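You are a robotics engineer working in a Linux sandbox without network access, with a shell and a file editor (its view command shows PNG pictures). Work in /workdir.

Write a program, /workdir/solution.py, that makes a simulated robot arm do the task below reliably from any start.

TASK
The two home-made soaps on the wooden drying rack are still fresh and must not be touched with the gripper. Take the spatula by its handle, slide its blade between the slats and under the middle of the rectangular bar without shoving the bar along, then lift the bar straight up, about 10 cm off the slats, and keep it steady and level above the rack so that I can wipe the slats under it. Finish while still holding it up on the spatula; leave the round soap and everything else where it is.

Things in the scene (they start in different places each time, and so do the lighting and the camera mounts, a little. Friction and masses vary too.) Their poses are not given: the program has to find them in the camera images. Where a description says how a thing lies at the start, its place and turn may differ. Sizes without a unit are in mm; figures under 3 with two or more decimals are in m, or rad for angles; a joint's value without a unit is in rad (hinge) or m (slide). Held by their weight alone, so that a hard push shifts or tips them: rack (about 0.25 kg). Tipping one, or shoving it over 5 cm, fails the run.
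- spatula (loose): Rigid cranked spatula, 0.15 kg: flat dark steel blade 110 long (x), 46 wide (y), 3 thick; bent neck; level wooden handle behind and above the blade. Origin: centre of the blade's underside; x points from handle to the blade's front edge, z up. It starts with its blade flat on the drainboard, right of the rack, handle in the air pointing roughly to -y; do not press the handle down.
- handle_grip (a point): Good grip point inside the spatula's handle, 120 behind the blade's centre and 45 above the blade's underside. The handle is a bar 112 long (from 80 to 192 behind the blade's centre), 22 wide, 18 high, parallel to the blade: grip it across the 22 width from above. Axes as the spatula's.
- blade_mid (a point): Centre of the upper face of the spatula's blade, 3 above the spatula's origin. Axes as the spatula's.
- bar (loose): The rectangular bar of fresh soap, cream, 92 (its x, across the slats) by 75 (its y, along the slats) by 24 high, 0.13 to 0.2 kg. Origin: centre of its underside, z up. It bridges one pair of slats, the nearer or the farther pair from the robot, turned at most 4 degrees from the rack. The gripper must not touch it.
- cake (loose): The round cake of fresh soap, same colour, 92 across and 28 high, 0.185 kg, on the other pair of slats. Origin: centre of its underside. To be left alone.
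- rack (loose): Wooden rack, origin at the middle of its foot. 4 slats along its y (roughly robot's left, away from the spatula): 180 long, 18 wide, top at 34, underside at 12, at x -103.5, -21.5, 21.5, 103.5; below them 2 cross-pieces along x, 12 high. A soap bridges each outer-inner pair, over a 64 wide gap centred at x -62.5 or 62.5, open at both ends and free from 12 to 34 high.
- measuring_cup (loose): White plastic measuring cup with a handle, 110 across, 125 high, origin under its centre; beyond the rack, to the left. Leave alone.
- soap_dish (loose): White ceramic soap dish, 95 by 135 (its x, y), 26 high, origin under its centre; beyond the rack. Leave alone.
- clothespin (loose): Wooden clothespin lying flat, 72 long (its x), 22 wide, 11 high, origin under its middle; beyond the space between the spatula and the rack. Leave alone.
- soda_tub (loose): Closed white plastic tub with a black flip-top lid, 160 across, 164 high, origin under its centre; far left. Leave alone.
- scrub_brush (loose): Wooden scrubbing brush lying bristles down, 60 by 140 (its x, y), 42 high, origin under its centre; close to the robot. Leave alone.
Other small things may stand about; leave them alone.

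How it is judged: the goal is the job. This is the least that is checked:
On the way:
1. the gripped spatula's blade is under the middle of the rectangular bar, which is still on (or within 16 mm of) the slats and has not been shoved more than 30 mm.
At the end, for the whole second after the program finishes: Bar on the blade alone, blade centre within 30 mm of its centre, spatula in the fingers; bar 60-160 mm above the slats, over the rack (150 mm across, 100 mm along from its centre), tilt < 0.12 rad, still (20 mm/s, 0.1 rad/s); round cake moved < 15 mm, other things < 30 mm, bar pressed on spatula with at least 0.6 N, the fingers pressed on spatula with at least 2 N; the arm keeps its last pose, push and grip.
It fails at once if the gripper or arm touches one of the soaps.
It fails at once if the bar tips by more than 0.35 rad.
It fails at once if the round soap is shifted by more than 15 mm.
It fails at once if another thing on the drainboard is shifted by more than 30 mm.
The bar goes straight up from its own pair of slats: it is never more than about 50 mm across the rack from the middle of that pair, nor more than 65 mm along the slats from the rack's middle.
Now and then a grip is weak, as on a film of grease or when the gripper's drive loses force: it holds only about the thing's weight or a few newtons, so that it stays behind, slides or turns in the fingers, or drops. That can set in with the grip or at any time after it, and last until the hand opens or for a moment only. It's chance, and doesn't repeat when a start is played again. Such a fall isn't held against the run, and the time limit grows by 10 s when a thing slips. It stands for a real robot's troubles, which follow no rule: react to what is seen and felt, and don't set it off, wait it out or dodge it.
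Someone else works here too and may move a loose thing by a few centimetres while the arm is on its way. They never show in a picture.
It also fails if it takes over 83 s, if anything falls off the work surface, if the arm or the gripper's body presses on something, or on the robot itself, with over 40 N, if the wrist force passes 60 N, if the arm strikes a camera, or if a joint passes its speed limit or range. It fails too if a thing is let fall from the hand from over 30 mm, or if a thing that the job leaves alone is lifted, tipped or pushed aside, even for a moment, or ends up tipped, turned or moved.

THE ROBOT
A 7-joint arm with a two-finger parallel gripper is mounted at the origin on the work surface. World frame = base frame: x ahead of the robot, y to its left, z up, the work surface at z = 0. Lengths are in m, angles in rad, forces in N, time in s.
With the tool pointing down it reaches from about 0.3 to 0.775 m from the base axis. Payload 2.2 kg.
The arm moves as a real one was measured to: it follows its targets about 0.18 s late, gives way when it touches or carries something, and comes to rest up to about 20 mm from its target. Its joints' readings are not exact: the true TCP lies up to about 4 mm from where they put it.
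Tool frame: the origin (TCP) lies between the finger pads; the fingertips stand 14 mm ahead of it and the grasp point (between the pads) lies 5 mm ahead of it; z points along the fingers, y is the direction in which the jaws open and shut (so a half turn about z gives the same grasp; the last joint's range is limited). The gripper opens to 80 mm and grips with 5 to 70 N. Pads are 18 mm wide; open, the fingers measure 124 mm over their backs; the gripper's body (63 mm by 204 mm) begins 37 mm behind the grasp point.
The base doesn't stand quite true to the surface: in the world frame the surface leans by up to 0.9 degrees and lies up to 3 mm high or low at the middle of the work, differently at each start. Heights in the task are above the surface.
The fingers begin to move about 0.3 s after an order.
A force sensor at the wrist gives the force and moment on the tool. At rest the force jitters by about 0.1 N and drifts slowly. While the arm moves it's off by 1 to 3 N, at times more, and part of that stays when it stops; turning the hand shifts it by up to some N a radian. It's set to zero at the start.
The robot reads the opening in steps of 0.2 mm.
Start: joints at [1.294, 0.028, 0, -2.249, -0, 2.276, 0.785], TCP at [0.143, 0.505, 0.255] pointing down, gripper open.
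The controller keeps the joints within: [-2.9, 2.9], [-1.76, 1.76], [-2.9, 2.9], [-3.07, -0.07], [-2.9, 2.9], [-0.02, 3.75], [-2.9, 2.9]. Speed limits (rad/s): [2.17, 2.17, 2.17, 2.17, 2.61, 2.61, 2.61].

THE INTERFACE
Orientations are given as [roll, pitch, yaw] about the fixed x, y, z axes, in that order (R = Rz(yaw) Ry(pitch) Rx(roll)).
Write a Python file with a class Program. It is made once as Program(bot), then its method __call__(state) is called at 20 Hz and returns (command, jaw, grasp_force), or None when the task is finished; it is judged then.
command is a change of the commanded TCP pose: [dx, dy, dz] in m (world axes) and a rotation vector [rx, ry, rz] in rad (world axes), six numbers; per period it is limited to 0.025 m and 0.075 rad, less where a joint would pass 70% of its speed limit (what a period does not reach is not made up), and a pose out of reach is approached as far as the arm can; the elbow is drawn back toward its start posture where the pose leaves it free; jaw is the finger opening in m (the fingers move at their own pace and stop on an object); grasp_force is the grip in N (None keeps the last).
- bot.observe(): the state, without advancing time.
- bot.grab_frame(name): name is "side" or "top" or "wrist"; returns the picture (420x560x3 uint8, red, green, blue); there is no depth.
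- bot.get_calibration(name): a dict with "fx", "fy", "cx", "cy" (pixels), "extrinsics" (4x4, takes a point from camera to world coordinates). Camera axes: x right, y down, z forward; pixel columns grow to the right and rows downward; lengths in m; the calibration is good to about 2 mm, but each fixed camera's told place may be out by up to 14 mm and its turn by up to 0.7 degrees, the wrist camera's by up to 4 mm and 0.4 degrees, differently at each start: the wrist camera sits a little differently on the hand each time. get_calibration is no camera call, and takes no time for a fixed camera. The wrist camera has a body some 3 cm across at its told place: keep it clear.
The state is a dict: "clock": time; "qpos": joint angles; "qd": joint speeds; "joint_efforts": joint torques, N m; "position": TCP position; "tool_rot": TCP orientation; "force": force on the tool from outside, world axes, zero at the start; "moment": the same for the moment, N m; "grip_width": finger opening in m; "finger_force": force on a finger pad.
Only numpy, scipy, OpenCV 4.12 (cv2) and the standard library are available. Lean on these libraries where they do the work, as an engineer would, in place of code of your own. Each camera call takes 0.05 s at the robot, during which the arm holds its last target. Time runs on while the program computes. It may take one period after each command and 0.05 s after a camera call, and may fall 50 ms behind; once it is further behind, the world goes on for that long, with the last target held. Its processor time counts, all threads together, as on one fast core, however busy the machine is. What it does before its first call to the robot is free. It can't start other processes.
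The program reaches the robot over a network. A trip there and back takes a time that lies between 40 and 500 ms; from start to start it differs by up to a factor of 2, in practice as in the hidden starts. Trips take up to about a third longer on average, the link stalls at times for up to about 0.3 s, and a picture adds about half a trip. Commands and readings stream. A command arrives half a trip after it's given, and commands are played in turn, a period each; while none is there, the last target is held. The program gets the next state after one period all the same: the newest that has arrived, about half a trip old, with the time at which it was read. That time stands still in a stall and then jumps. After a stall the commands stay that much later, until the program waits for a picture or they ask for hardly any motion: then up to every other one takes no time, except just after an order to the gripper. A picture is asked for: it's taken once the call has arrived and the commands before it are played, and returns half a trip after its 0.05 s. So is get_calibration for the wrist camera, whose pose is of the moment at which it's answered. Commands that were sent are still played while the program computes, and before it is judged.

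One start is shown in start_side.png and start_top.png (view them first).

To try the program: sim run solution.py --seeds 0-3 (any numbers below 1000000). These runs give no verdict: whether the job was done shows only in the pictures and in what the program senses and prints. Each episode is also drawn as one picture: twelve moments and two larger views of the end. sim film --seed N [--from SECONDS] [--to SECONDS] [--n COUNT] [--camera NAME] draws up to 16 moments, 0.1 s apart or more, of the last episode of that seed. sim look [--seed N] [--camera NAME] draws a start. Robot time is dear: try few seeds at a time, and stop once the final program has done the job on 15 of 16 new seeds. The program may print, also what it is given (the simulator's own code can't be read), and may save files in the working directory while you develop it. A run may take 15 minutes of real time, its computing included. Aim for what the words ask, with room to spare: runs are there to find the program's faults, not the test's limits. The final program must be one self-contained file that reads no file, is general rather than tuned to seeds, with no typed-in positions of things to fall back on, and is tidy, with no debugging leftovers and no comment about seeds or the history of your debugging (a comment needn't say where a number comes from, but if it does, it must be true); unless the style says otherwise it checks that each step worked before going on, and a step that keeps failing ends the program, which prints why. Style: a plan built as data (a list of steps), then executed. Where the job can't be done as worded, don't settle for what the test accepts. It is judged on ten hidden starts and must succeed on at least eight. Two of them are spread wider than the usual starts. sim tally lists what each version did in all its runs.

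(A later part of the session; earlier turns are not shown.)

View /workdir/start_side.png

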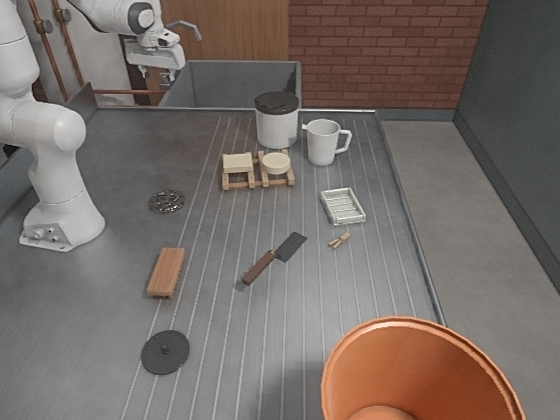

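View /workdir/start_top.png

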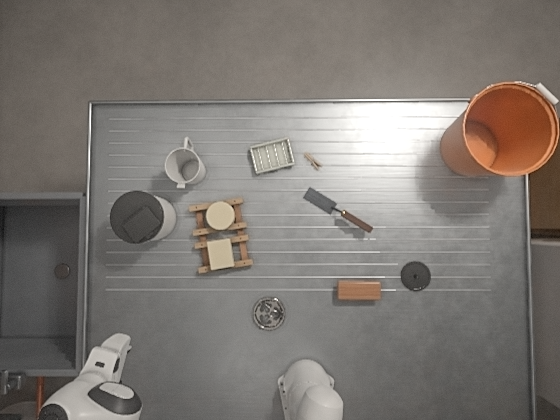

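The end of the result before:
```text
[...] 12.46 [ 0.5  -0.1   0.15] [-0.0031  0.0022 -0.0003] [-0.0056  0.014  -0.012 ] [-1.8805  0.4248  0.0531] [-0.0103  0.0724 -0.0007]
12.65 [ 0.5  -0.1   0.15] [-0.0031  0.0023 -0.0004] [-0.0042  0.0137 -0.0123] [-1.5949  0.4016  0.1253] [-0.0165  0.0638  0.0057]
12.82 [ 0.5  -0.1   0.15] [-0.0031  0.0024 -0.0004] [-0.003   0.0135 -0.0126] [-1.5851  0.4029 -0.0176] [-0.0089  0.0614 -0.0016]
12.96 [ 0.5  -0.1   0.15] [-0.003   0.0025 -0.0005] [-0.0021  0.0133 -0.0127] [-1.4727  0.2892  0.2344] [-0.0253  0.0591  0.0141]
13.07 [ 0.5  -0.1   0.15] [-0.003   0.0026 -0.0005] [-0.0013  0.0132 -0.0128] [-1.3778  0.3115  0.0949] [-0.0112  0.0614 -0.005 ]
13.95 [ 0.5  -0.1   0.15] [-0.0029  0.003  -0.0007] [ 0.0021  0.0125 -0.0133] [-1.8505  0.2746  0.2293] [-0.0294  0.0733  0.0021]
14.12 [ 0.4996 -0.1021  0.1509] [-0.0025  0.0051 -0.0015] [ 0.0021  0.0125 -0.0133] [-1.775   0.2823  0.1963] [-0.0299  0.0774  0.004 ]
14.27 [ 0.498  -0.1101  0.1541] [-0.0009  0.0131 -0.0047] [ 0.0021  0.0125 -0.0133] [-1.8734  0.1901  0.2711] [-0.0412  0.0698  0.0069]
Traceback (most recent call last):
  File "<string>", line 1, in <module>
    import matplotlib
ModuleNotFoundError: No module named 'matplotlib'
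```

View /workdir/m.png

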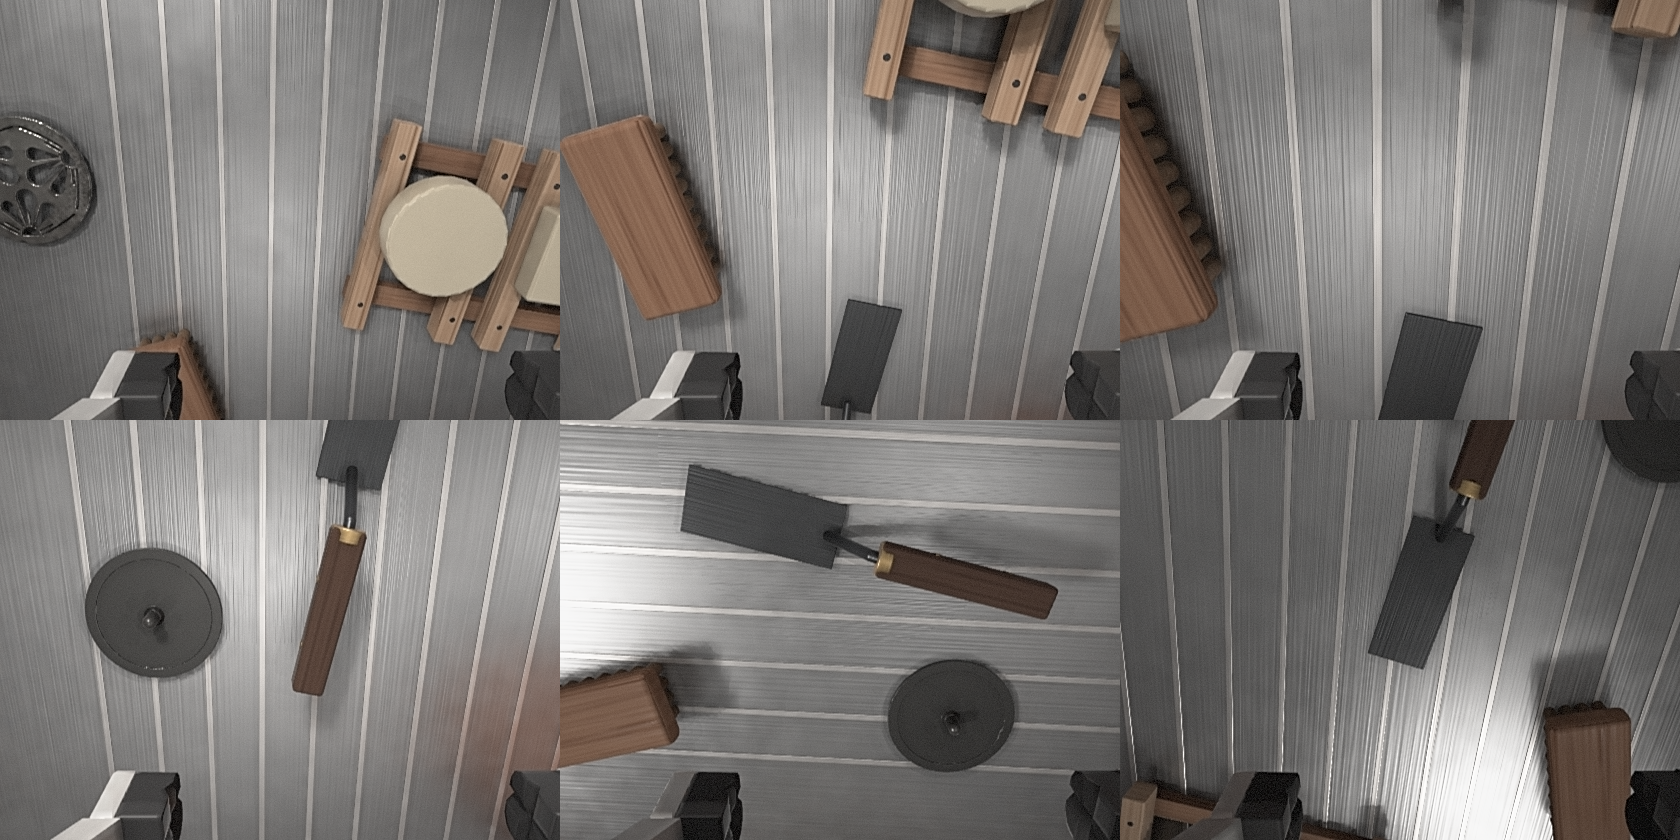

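```bash
cd /workdir; python3 -c "
import cv2,numpy as np,pickle
log,sh=pickle.load(open('data/probe0.pkl','rb'))
def f(im):
    a=np.log(im.astype(np.float32)+8); rg=a[...,0]-a[...,1]; gb=a[...,1]-a[...,2]
    g=lambda x:cv2.cvtColor(np.clip(x*300+60,0,255).astype(np.uint8),cv2.COLOR_GRAY2BGR)
    return np.hstack([im[...,::-1],g(rg),g(gb)])
z=lambda im,k:cv2.resize(im,None,fx=k,fy=k,interpolation=cv2.INTER_CUBIC)
a=f(z(sh[3][1][100:370,320:560],2.5)); b=f(z(sh[7][1][30:210,110:510],1.5)); c=f(z(sh[0][1][130:310,240:440],3))
cv2.imwrite('m.png',np.vstack([a,b,c]))
"
(for s in $(seq 6 29); do sim look --seed $s --camera top; done) > look.log 2>&1; tail -1 look.log
```

View /workdir/m.png

```text
picture: /workdir/pics/look_32.png
```

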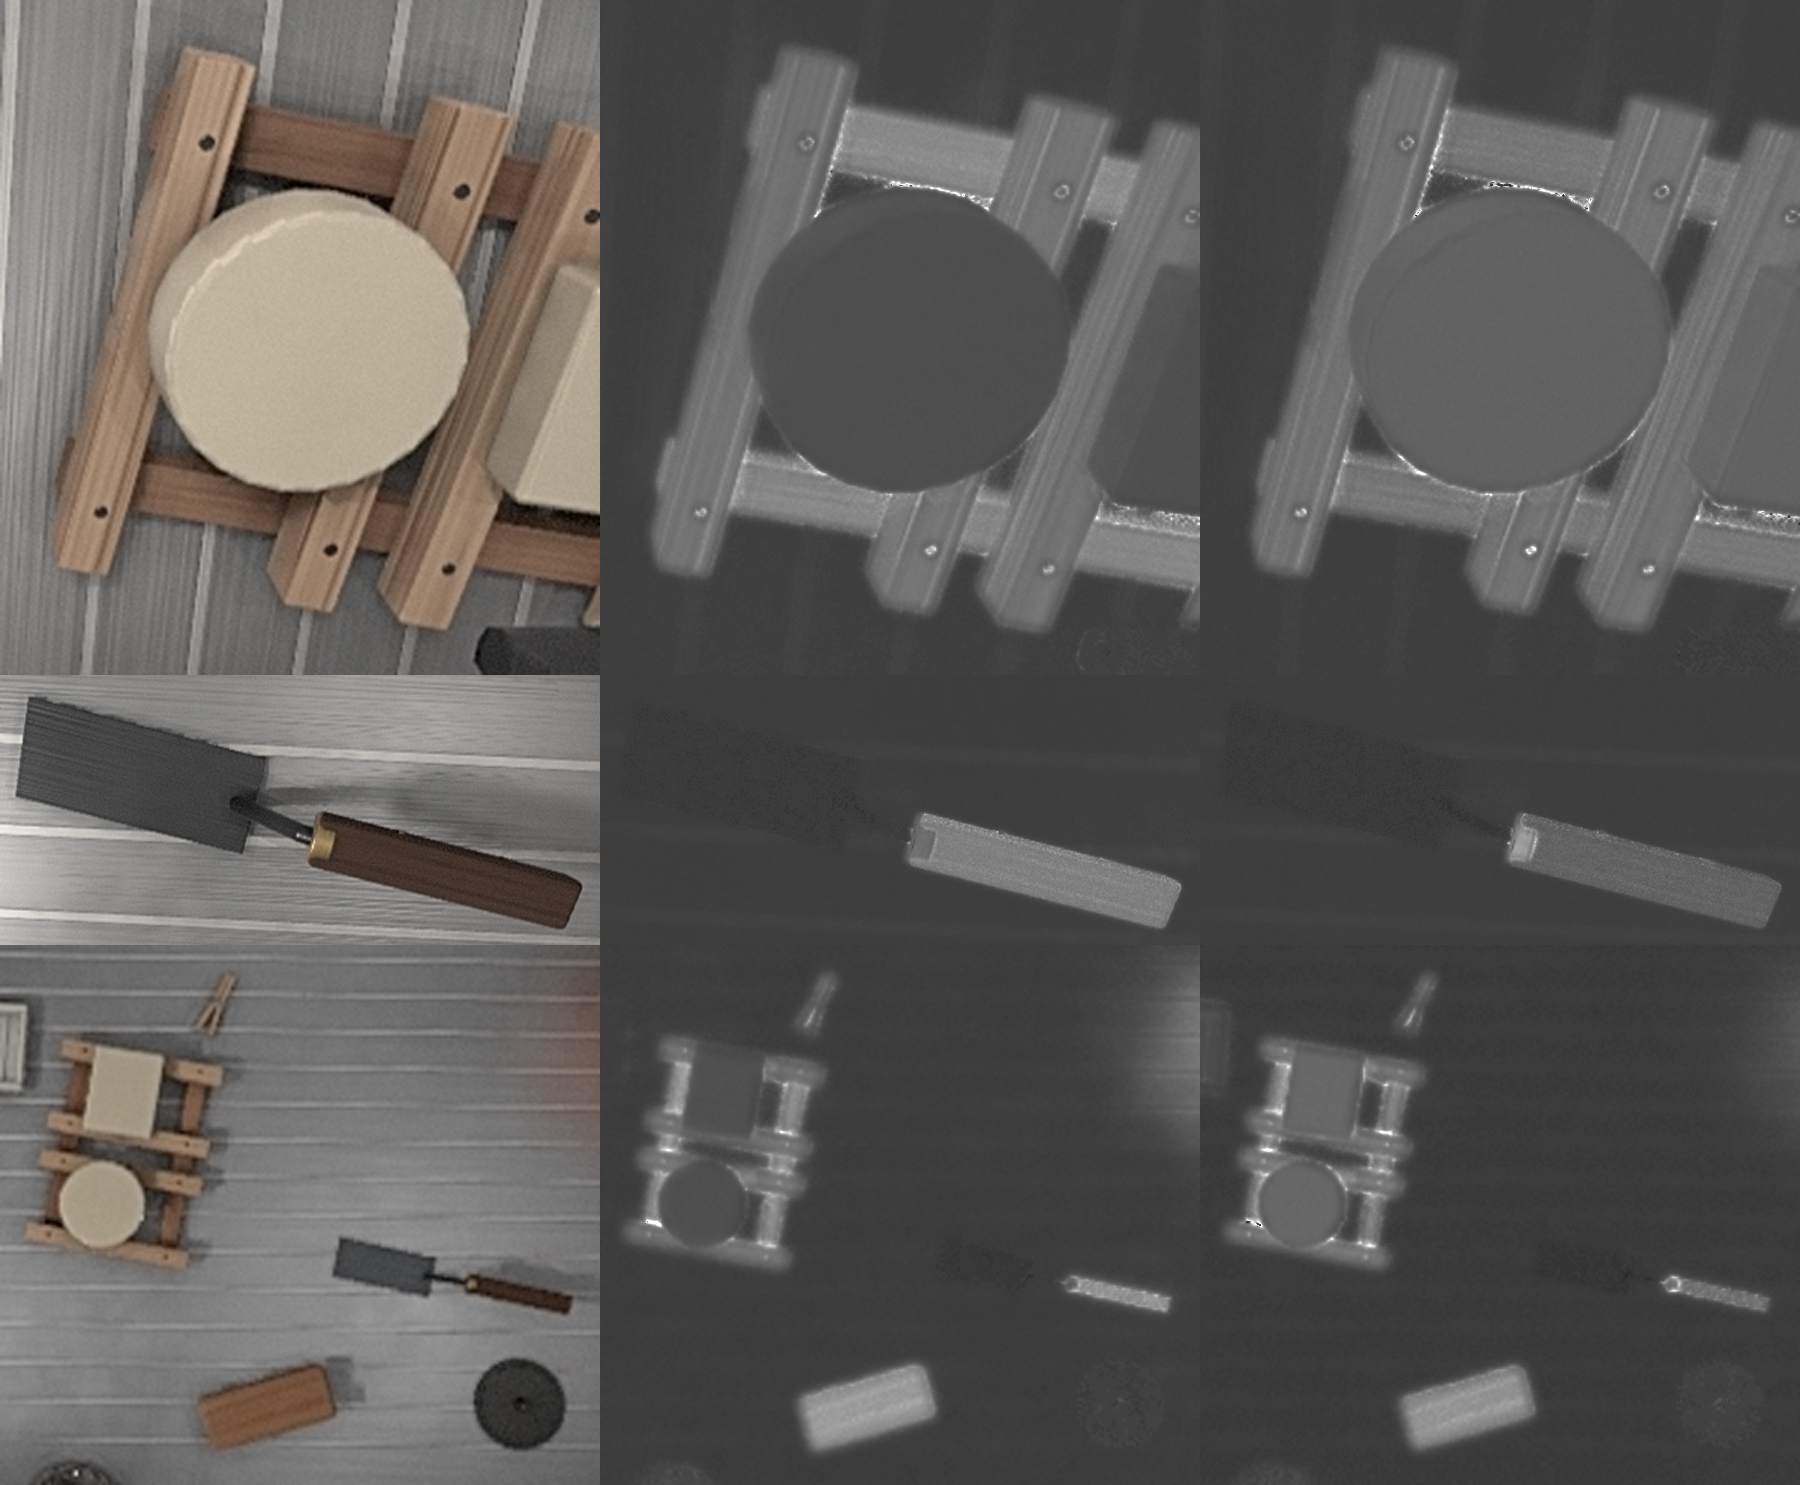

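```bash
cd /workdir; python3 -c "
import cv2,numpy as np
im=[cv2.imread(f'pics/look_{i}.png')[70:360,90:530] for i in range(9,33)]
cv2.imwrite('m.png',np.vstack([np.hstack(im[i:i+4]) for i in range(0,24,4)]))"
```

View /workdir/m.png

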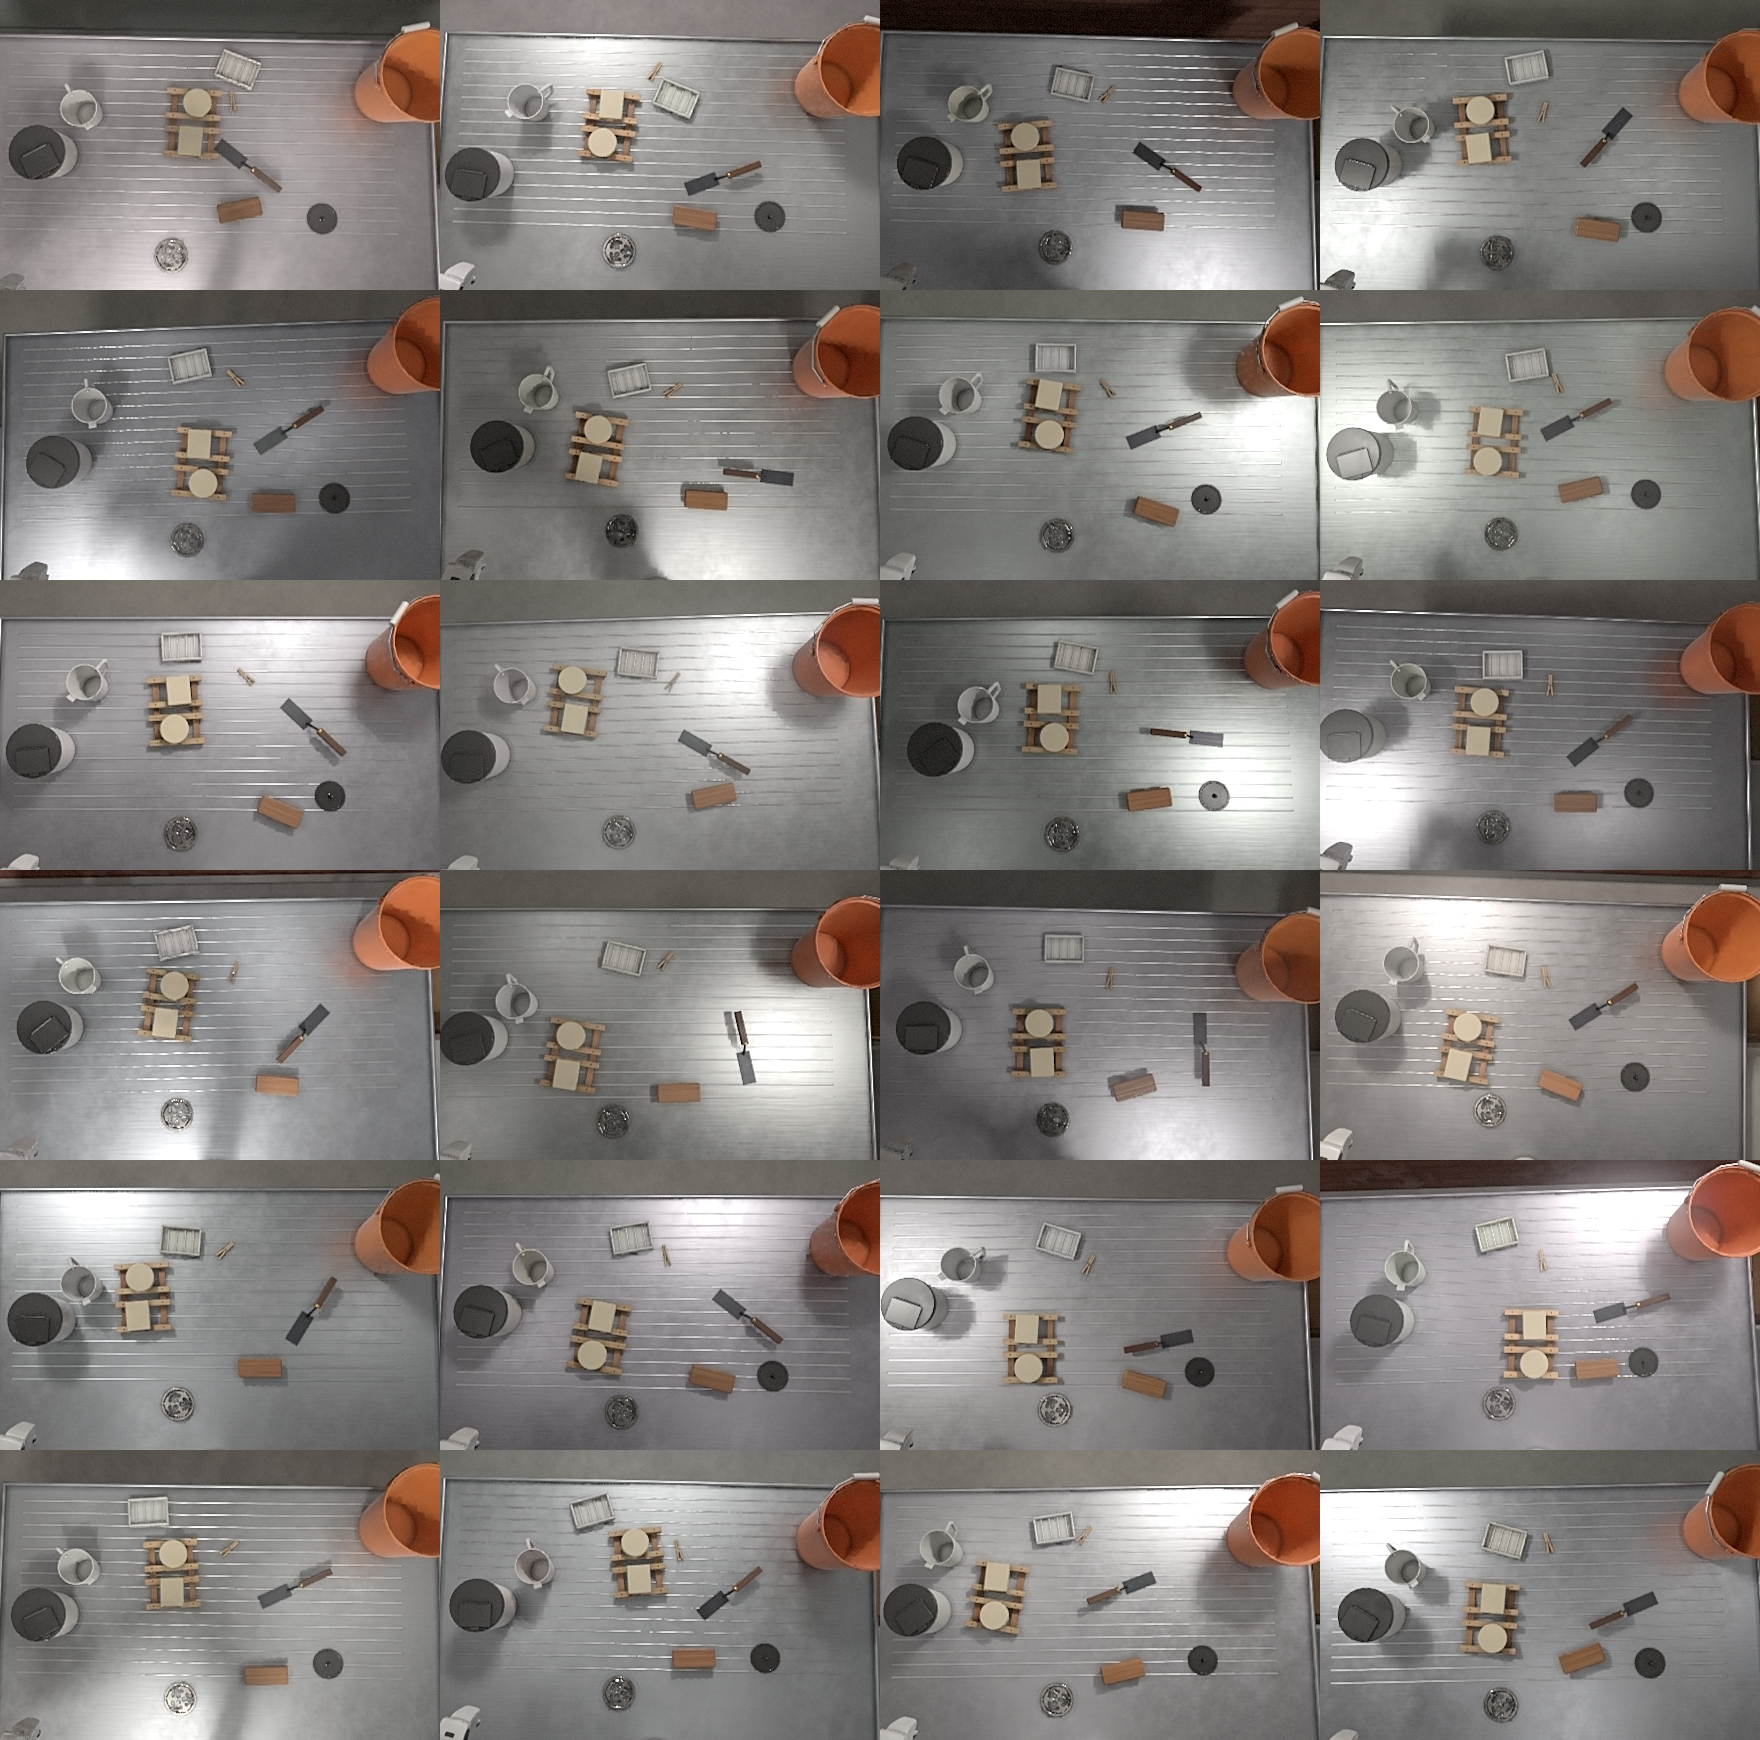

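```bash
cd /workdir; cat > dev/p1_vision.py <<'E'
"""Lift the rectangular bar of soap off its drying rack with the spatula.

The job is the list of steps in PLAN. Things are found by matching their known shapes to the
pictures: coarsely from the top camera, then finely from the wrist camera. Poses are 4x4 matrices.
"""
from collections import deque, namedtuple
from itertools import product

import cv2
import numpy as np
from scipy.ndimage import gaussian_filter1d, map_coordinates
from scipy.optimize import least_squares
from scipy.spatial.transform import Rotation

cv2.setNumThreads(1)


class StepFailed(Exception):
    """A step's check did not hold."""


# ---------------------------------------------------------------- geometry

def pose(xyz=(0, 0, 0), roll=0.0, pitch=0.0, yaw=0.0):
    matrix = np.eye(4)
    matrix[:3, :3] = Rotation.from_euler("xyz", [roll, pitch, yaw]).as_matrix()
    matrix[:3, 3] = xyz
    return matrix


def transform(matrix, points):
    return np.asarray(points) @ matrix[:3, :3].T + matrix[:3, 3]


def angles(matrix):
    return Rotation.from_matrix(matrix[:3, :3]).as_euler("xyz")


def heading(matrix):
    return np.arctan2(matrix[1, 0], matrix[0, 0])


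def wrap(angle):
    return (angle + np.pi) % (2 * np.pi) - np.pi


def difference(a, b):
    """The shift and rotation vector, in world axes, that take pose b to pose a."""
    return np.r_[a[:3, 3] - b[:3, 3], Rotation.from_matrix(a[:3, :3] @ b[:3, :3].T).as_rotvec()]


def displaced(matrix, change):
    result = matrix.copy()
    result[:3, :3] = Rotation.from_rotvec(change[3:]).as_matrix() @ matrix[:3, :3]
    result[:3, 3] += change[:3]
    return result


def box(centre, size, bevel=0.0):
    """Corners of a box, its edges cut back by `bevel`."""
    signs = np.array(list(product((-1, 1), repeat=3)))
    cuts = 1 - np.eye(3) if bevel else np.zeros((1, 3))
    return np.vstack([centre + signs * (np.array(size) / 2 - bevel * cut) for cut in cuts])


# ---------------------------------------------------------------- the things

# A convex part, and the picture layer in which it stands out from what lies around it.
Part = namedtuple("Part", "corners layer")

BLADE_LENGTH, BLADE_THICKNESS = 0.110, 0.003
HANDLE_HEIGHT, HANDLE_WIDTH = 0.045, 0.022
BAR_SIZE = (0.092, 0.075, 0.024)
SLAT_XS, SLAT_TOP, GAP_X = (-0.1035, -0.0215, 0.0215, 0.1035), 0.034, 0.0625

BLADE = Part(box((0, 0, BLADE_THICKNESS / 2), (BLADE_LENGTH, 0.046, BLADE_THICKNESS)), "dark")
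HANDLE = Part(box((-0.136, 0, HANDLE_HEIGHT), (0.112, HANDLE_WIDTH, 0.018), 0.002), "brown")
SPATULA = [BLADE, HANDLE]
RACK = [Part(box((x, 0, 0.023), (0.018, 0.180, 0.022), 0.0015), "red") for x in SLAT_XS]
BAR = [Part(box((0, 0, BAR_SIZE[2] / 2), BAR_SIZE, 0.002), "cream")]


# ---------------------------------------------------------------- vision

class View:
    """One picture with its camera pose, split into layers in which the things stand out."""

    def __init__(self, rgb, calibration, camera):
        self.camera = camera
        self.matrix = np.array([[calibration["fx"], 0, calibration["cx"]],
                                [0, calibration["fy"], calibration["cy"]],
                                [0, 0, 1]]) @ np.linalg.inv(camera)[:3]
        self.hidden = np.zeros(rgb.shape[:2], np.uint8)
        image = rgb.astype(np.float32)
        r, g, b = cv2.split(image * self.white_balance(image))
        light = (r + g + b) / 3 + 8
        unclipped = np.clip((250 - image.max(axis=2)) / 20, 0, 1)
        red, yellow = (r - g) * unclipped, (g - b) * unclipped
        blurred = cv2.GaussianBlur(light, (0, 0), 1.2)
        wood = np.clip((red / blurred - 0.04) / 0.1, 0, 1)
        soap = np.clip((yellow / blurred - 0.05) / 0.05, 0, 1) * (1 - wood)
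        self.layers = {"wood": wood, "soap": soap, "shade": -np.log(light),
                       "dark": -light / 60, "red": red / 25, "brown": red / 25 - light / 200,
                       "cream": soap}

    @staticmethod
    def white_balance(image):
        """Channel gains that make the steel, which fills most of any picture, grey."""
        pixels = image[::5, ::5].reshape(-1, 3) + 1
        tints = np.log(pixels / pixels[:, 1:2])[(pixels[:, 1] > 50) & (pixels[:, 1] < 220)]
        tint = np.zeros(3)
        for radius in (0.15, 0.08, 0.05):
            near = np.linalg.norm(tints - tint, axis=1) < radius
            if near.any():
                tint = np.median(tints[near], axis=0)
        return np.exp(-tint).astype(np.float32)

    def project(self, points):
        pixels = points @ self.matrix[:, :3].T + self.matrix[:, 3]
        return pixels[:, :2] / np.maximum(pixels[:, 2:], 1e-3)

    def hide(self, corners, margin=6):
        """Leave the pixels behind a convex body out of later fits."""
        outline = cv2.convexHull(self.project(corners).round().astype(np.int32))
        cv2.fillConvexPoly(self.hidden, outline, 1)
        cv2.polylines(self.hidden, [outline], True, 1, 2 * margin)

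    def shows(self, pixels):
        return map_coordinates(self.hidden, pixels.T[::-1], order=0, cval=1) == 0


class Grid:
    """Candidate places for a thing: a square of cells around a frame, along that frame's axes."""

    MARGIN = 0.21

    def __init__(self, view, frame, reach, cell):
        self.view, self.frame, self.cell = view, frame, cell
        self.count, self.pad = 2 * round(reach / cell) + 1, round(self.MARGIN / cell)
        self.sums = {}

    def summed(self, layer, z):
        """Integral image of a layer as it looks from straight above at height z."""
        if (layer, z) not in self.sums:
            size = self.count + 2 * self.pad
            edge = -(size // 2) * self.cell
            plane = np.array([[self.cell, 0, edge], [0, self.cell, edge], [0, 0, z], [0, 0, 1]])
            flat = cv2.warpPerspective(self.view.layers[layer], self.view.matrix @ self.frame @ plane,
                                       (size, size), flags=cv2.INTER_LINEAR | cv2.WARP_INVERSE_MAP,
                                       borderMode=cv2.BORDER_REPLICATE)
            self.sums[layer, z] = cv2.integral(flat, sdepth=cv2.CV_32F)
        return self.sums[layer, z]

    def mean(self, layer, centre, size):
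        """For each candidate place, a layer's mean over a level rectangle fixed to the thing."""
        table, n = self.summed(layer, centre[2]), self.count
        (x0, x1), (y0, y1) = [(self.pad + round((c - s / 2) / self.cell + 0.5),
                               self.pad + round((c + s / 2) / self.cell + 0.5))
                              for c, s in zip(centre, size)]
        total = (table[y1:y1 + n, x1:x1 + n] - table[y0:y0 + n, x1:x1 + n]
                 - table[y1:y1 + n, x0:x0 + n] + table[y0:y0 + n, x0:x0 + n])
        return total / ((x1 - x0) * (y1 - y0))

    def stands_out(self, layer, centre, size, beside):
        """By how much a rectangle exceeds both of the strips that lie `beside` its long axis."""
        x, _, z = centre
        sides = [self.mean(layer, (x, y, z), (size[0], 0.008)) for y in (-beside, beside)]
        return self.mean(layer, centre, size) - np.maximum(*sides)


def spatula_score(grid):
    handle = ((-0.138, 0, 0.05), (0.1, 0.014), 0.028)
    blade = ((0, 0, 0.002), (0.104, 0.036), 0.032)
    wood = np.maximum(grid.stands_out("wood", *handle), 0)
    dark_handle = np.tanh(2 * grid.stands_out("shade", *handle))
    dark_blade = np.tanh(2 * grid.stands_out("shade", *blade))
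    bare_blade = 1 - grid.mean("wood", *blade[:2])
    return wood * bare_blade * (dark_handle + 2 * dark_blade + 1) / 4


def rack_score(grid):
    def wood(x, y, size):
        return grid.mean("wood", (x, y, 0.028), size)

    slats = sum(wood(x, 0, (0.014, 0.176)) for x in SLAT_XS[::3]) / 2
    ends = sum(wood(x, y, (0.014, 0.03)) for x in SLAT_XS for y in (-0.073, 0.073)) / 8
    gaps = sum(wood(x, y, (0.03, 0.012)) for x in (-GAP_X, GAP_X) for y in (-0.088, 0.088)) / 4
    around = (sum(wood(x, 0, (0.012, 0.18)) for x in (-0.128, 0.128))
              + sum(wood(0, y, (0.22, 0.012)) for y in (-0.104, 0.104))) / 4
    soaps = sum(grid.mean("soap", (x, 0, 0.06), (0.07, 0.05)) for x in (-GAP_X, GAP_X)) / 2
    return (slats + ends + soaps - gaps - 2 * around) / 3


def bar_score(grid):
    """High where soap fills the bar's outline and ends at it; the round cake does neither."""
    def soap(x, y, size):
        return grid.mean("soap", (x, y, BAR_SIZE[2]), size)

    corners = sum(soap(x, y, (0.012, 0.012)) for x in (-0.037, 0.037) for y in (-0.029, 0.029)) / 4
    beyond = sum(soap(0, y, (0.04, 0.006)) for y in (-0.044, 0.044)) / 2
    return (soap(0, 0, (0.088, 0.071)) + corners) / 2 - beyond


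def search(view, score, frame, reach, turns, cell):
    """The best-scoring pose within `reach` of a frame and turned by one of `turns`, and its score."""
    best, best_score = frame, -np.inf
    for turn in turns:
        grid = Grid(view, frame @ pose(yaw=turn), reach, cell)
        _, value, _, place = cv2.minMaxLoc(score(grid))
        if value > best_score:
            shift = (np.array(place) - grid.count // 2) * cell
            best, best_score = grid.frame @ pose((*shift, 0)), value
    return best, best_score


def outline(view, part, place, spacing=5):
    """Points on a part's silhouette, in the thing's frame, and their outward normals in the picture."""
    pixels = view.project(transform(place, part.corners))
    ring = cv2.convexHull(pixels.astype(np.float32), returnPoints=False).ravel()
    points, normals = [np.empty((0, 3))], [np.empty((0, 2))]
    for a, b in zip(ring, np.roll(ring, -1)):
        along = pixels[b] - pixels[a]
        length = np.linalg.norm(along)
        if length > 3 * spacing:
            shares = np.linspace(0, 1, min(int(length / spacing), 60) + 2)[1:-1, None]
            points.append(part.corners[a] + shares * (part.corners[b] - part.corners[a]))
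            normals.append(np.tile([along[1] / length, -along[0] / length], (len(shares), 1)))
    return np.vstack(points), np.vstack(normals)


def find_edges(view, part, place, span):
    """Look up to `span` pixels either side of a part's expected outline for its real edge."""
    points, normals = outline(view, part, place)
    pixels = view.project(transform(place, points))
    shown = view.shows(pixels + 4 * normals) & view.shows(pixels - 4 * normals)
    points, normals, pixels = points[shown], normals[shown], pixels[shown]
    offsets = np.arange(-span - 4, span + 4.1, 0.25)
    rays = pixels[:, None] + offsets[:, None] * normals[:, None]
    profiles = map_coordinates(view.layers[part.layer], rays.T[::-1], order=1, mode="nearest").T
    drop = -16 * gaussian_filter1d(profiles, 5, axis=1, order=1)[:, 16:-16]
    peak = drop.argmax(axis=1)
    found = (drop.max(axis=1) > 0.12) & (peak > 0) & (peak < drop.shape[1] - 1)
    return points, normals, pixels + offsets[16:-16][peak, None] * normals, found


def fit(view, parts, guess, freedom, spans=(10, 5, 3), pivot=(0, 0, 0)):
    """Fit a thing's outline to the picture.

    `freedom` is how far it may plausibly lie from the guess: along, then about, its own axes
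    through `pivot`. Returns its pose and, per part, the share of the visible outline that matched.
    """
    def placed(x):
        change = x * freedom
        return guess @ pose(pivot) @ displaced(np.eye(4), change) @ pose(-np.array(pivot))

    def misses(x, points, normals, edges):
        return np.sum((view.project(transform(placed(x), points)) - edges) * normals, axis=1)

    x = np.zeros(6)
    for span in spans:
        matches = [find_edges(view, part, placed(x), span) for part in parts]
        points, normals, edges, found = map(np.concatenate, zip(*matches))
        used = points[found], normals[found], edges[found]
        x = least_squares(lambda v: np.r_[misses(v, *used), np.repeat(v, 25) / 3], x,
                          loss="cauchy", f_scale=span / 4, max_nfev=12).x
    support = [np.sum(m[3] & (np.abs(misses(x, *m[:3])) < 2)) / max(len(m[3]), 1) for m in matches]
    return placed(x), np.array(support)
E
cat > dev/t_top.py <<'E'
import sys,pickle,time; sys.path.insert(0,'dev')
from p1_vision import *
np.set_printoptions(precision=3,suppress=True,linewidth=200)
def draw(im,v,parts,T,col,k=1):
    for p in parts:
        h=cv2.convexHull((((v.project(transform(T,p.corners))+.5)*k-.5)*16).astype(np.int32)); cv2.polylines(im,[h],True,col,1,cv2.LINE_AA,4)
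if __name__=='__main__':
  log,sh=pickle.load(open('data/probe0.pkl','rb')); cal=sh[0][2]
  out=[]
  for i in list(range(1,7))+list(range(9,33)):
    im=cv2.imread(f'pics/look_{i}.png'); t=time.process_time()
    v=View(im[...,::-1],cal,cal['extrinsics'])
    S,s=search(v,spatula_score,pose((.5,-.15,0)),.42,np.radians(np.arange(0,360,5)),.004)
    R,r=search(v,rack_score,pose((.5,.1,0)),.35,np.radians(np.arange(-40,41,4)),.004)
    bs=[search(v,bar_score,R@pose((x,0,SLAT_TOP)),.03,[-.05,0,.05],.002) for x in(-GAP_X,GAP_X)]
    B=max(bs,key=lambda b:b[1])[0]
    print(i,S[:2,3],np.degrees(heading(S)).round(),round(s,2),R[:2,3],np.degrees(heading(R)).round(),round(r,2),np.array([b[1] for b in bs]),(np.linalg.inv(R)@B)[:2,3],round(time.process_time()-t,2))
    draw(im,v,SPATULA,S,(0,255,0));draw(im,v,RACK,R,(255,0,0));draw(im,v,BAR,B,(0,0,255)); out.append(im[110:310,170:490])
  cv2.imwrite('m.png',np.vstack([np.hstack(out[i:i+5]) for i in range(0,30,5)]))
E
python3 dev/t_top.py
```

View /workdir/m.png

```text
1 [ 0.496 -0.218] 80.0 0.91 [0.621 0.074] -12.0 0.81 [0.338 0.665] [0.068 0.008] 0.81
2 [ 0.422 -0.115] 145.0 0.84 [0.606 0.147] 8.0 0.79 [0.327 0.569] [ 0.068 -0.01 ] 0.63
3 [ 0.487 -0.143] 95.0 0.89 [0.626 0.195] -8.0 0.84 [0.346 0.742] [0.065 0.004] 0.62
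4 [ 0.676 -0.159] 70.0 0.83 [0.448 0.184] 0.0 0.74 [0.468 0.915] [ 0.062 -0.01 ] 0.64
5 [ 0.631 -0.326] -105.0 0.83 [0.557 0.246] -8.0 0.84 [0.459 0.875] [0.063 0.002] 0.61
6 [ 0.611 -0.304] -95.0 0.9 [0.673 0.104] -4.0 0.7 [0.604 0.373] [-0.059 -0.006] 0.6
9 [ 0.544 -0.067] 50.0 0.6 [0.642 0.07 ] -4.0 0.79 [0.62  0.361] [-0.06   0.002] 0.62
10 [ 0.446 -0.165] 110.0 0.87 [0.632 0.146] -8.0 0.83 [0.359 0.586] [0.066 0.   ] 0.61
11 [ 0.536 -0.19 ] 55.0 0.97 [0.532 0.219] 4.0 0.8 [0.357 0.344] [-0.032 -0.006] 0.61
12 [ 0.639 -0.289] -45.0 0.92 [0.62  0.169] 4.0 0.8 [0.553 0.286] [-0.059  0.01 ] 0.6
13 [ 0.552 -0.197] 125.0 0.83 [0.476 0.038] -4.0 0.81 [0.344 0.661] [0.065 0.01 ] 0.59
14 [ 0.432 -0.417] -95.0 0.85 [0.524 0.185] -8.0 0.8 [0.667 0.382] [-0.07   0.012] 0.65
15 [ 0.564 -0.161] 110.0 0.83 [0.632 0.146] -8.0 0.77 [0.257 0.533] [0.065 0.008] 0.6
16 [ 0.597 -0.083] 115.0 0.85 [0.546 0.129] -4.0 0.74 [0.23  0.475] [0.063 0.012] 0.61
17 [ 0.61  -0.289] 45.0 0.79 [0.615 0.124] 4.0 0.8 [0.4  0.79] [ 0.065 -0.012] 0.61
18 [ 0.509 -0.142] 60.0 0.77 [0.648 0.261] -8.0 0.75 [0.549 0.321] [-0.063 -0.012] 0.64
19 [ 0.528 -0.377] -95.0 0.91 [0.587 0.138] -4.0 0.76 [0.224 0.461] [0.066 0.008] 0.68
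20 [ 0.479 -0.168] 130.0 0.8 [0.582 0.178] -4.0 0.77 [0.451 0.287] [-0.066 -0.006] 0.69
21 [ 0.554 -0.34 ] -45.0 0.76 [0.603 0.146] -8.0 0.75 [0.506 0.25 ] [-0.063  0.002] 0.71
22 [ 0.394 -0.307] -170.0 0.76 [0.438 0.262] -8.0 0.8 [0.596 0.295] [-0.064  0.006] 0.68
23 [ 0.532 -0.362] 0.0 0.49 [0.48 0.18] 0.0 0.8 [0.774 0.353] [-0.068 -0.012] 0.73
24 [ 0.572 -0.178] 120.0 0.81 [0.464 0.218] -12.0 0.77 [0.812 0.417] [-0.06   0.008] 0.68
25 [ 0.499 -0.291] 145.0 0.86 [0.595 0.235] 4.0 0.75 [0.603 0.332] [-0.067  0.01 ] 0.67
26 [ 0.569 -0.26 ] 50.0 0.81 [0.462 0.178] -8.0 0.81 [0.348 0.805] [ 0.066 -0.002] 0.63
27 [ 0.455 -0.284] -80.0 0.9 [0.424 0.208] 0.0 0.75 [0.369 0.848] [0.067 0.006] 0.65
28 [ 0.55  -0.261] 105.0 0.66 [0.44  0.008] 0.0 0.78 [0.444 0.843] [ 0.064 -0.008] 0.62
29 [ 0.568 -0.211] 115.0 0.75 [0.638 0.138] 4.0 0.8 [0.413 0.411] [-0.032  0.   ] 0.67
30 [ 0.535 -0.204] 130.0 0.85 [0.676 0.052] 8.0 0.79 [0.472 0.358] [-0.05   0.003] 0.61
31 [ 0.612 -0.165] -70.0 0.83 [0.563 0.317] -8.0 0.76 [0.38  0.745] [0.062 0.004] 0.59
32 [ 0.544 -0.359] -65.0 0.86 [0.491 0.141] -4.0 0.79 [0.289 0.498] [ 0.058 -0.006] 0.7
```

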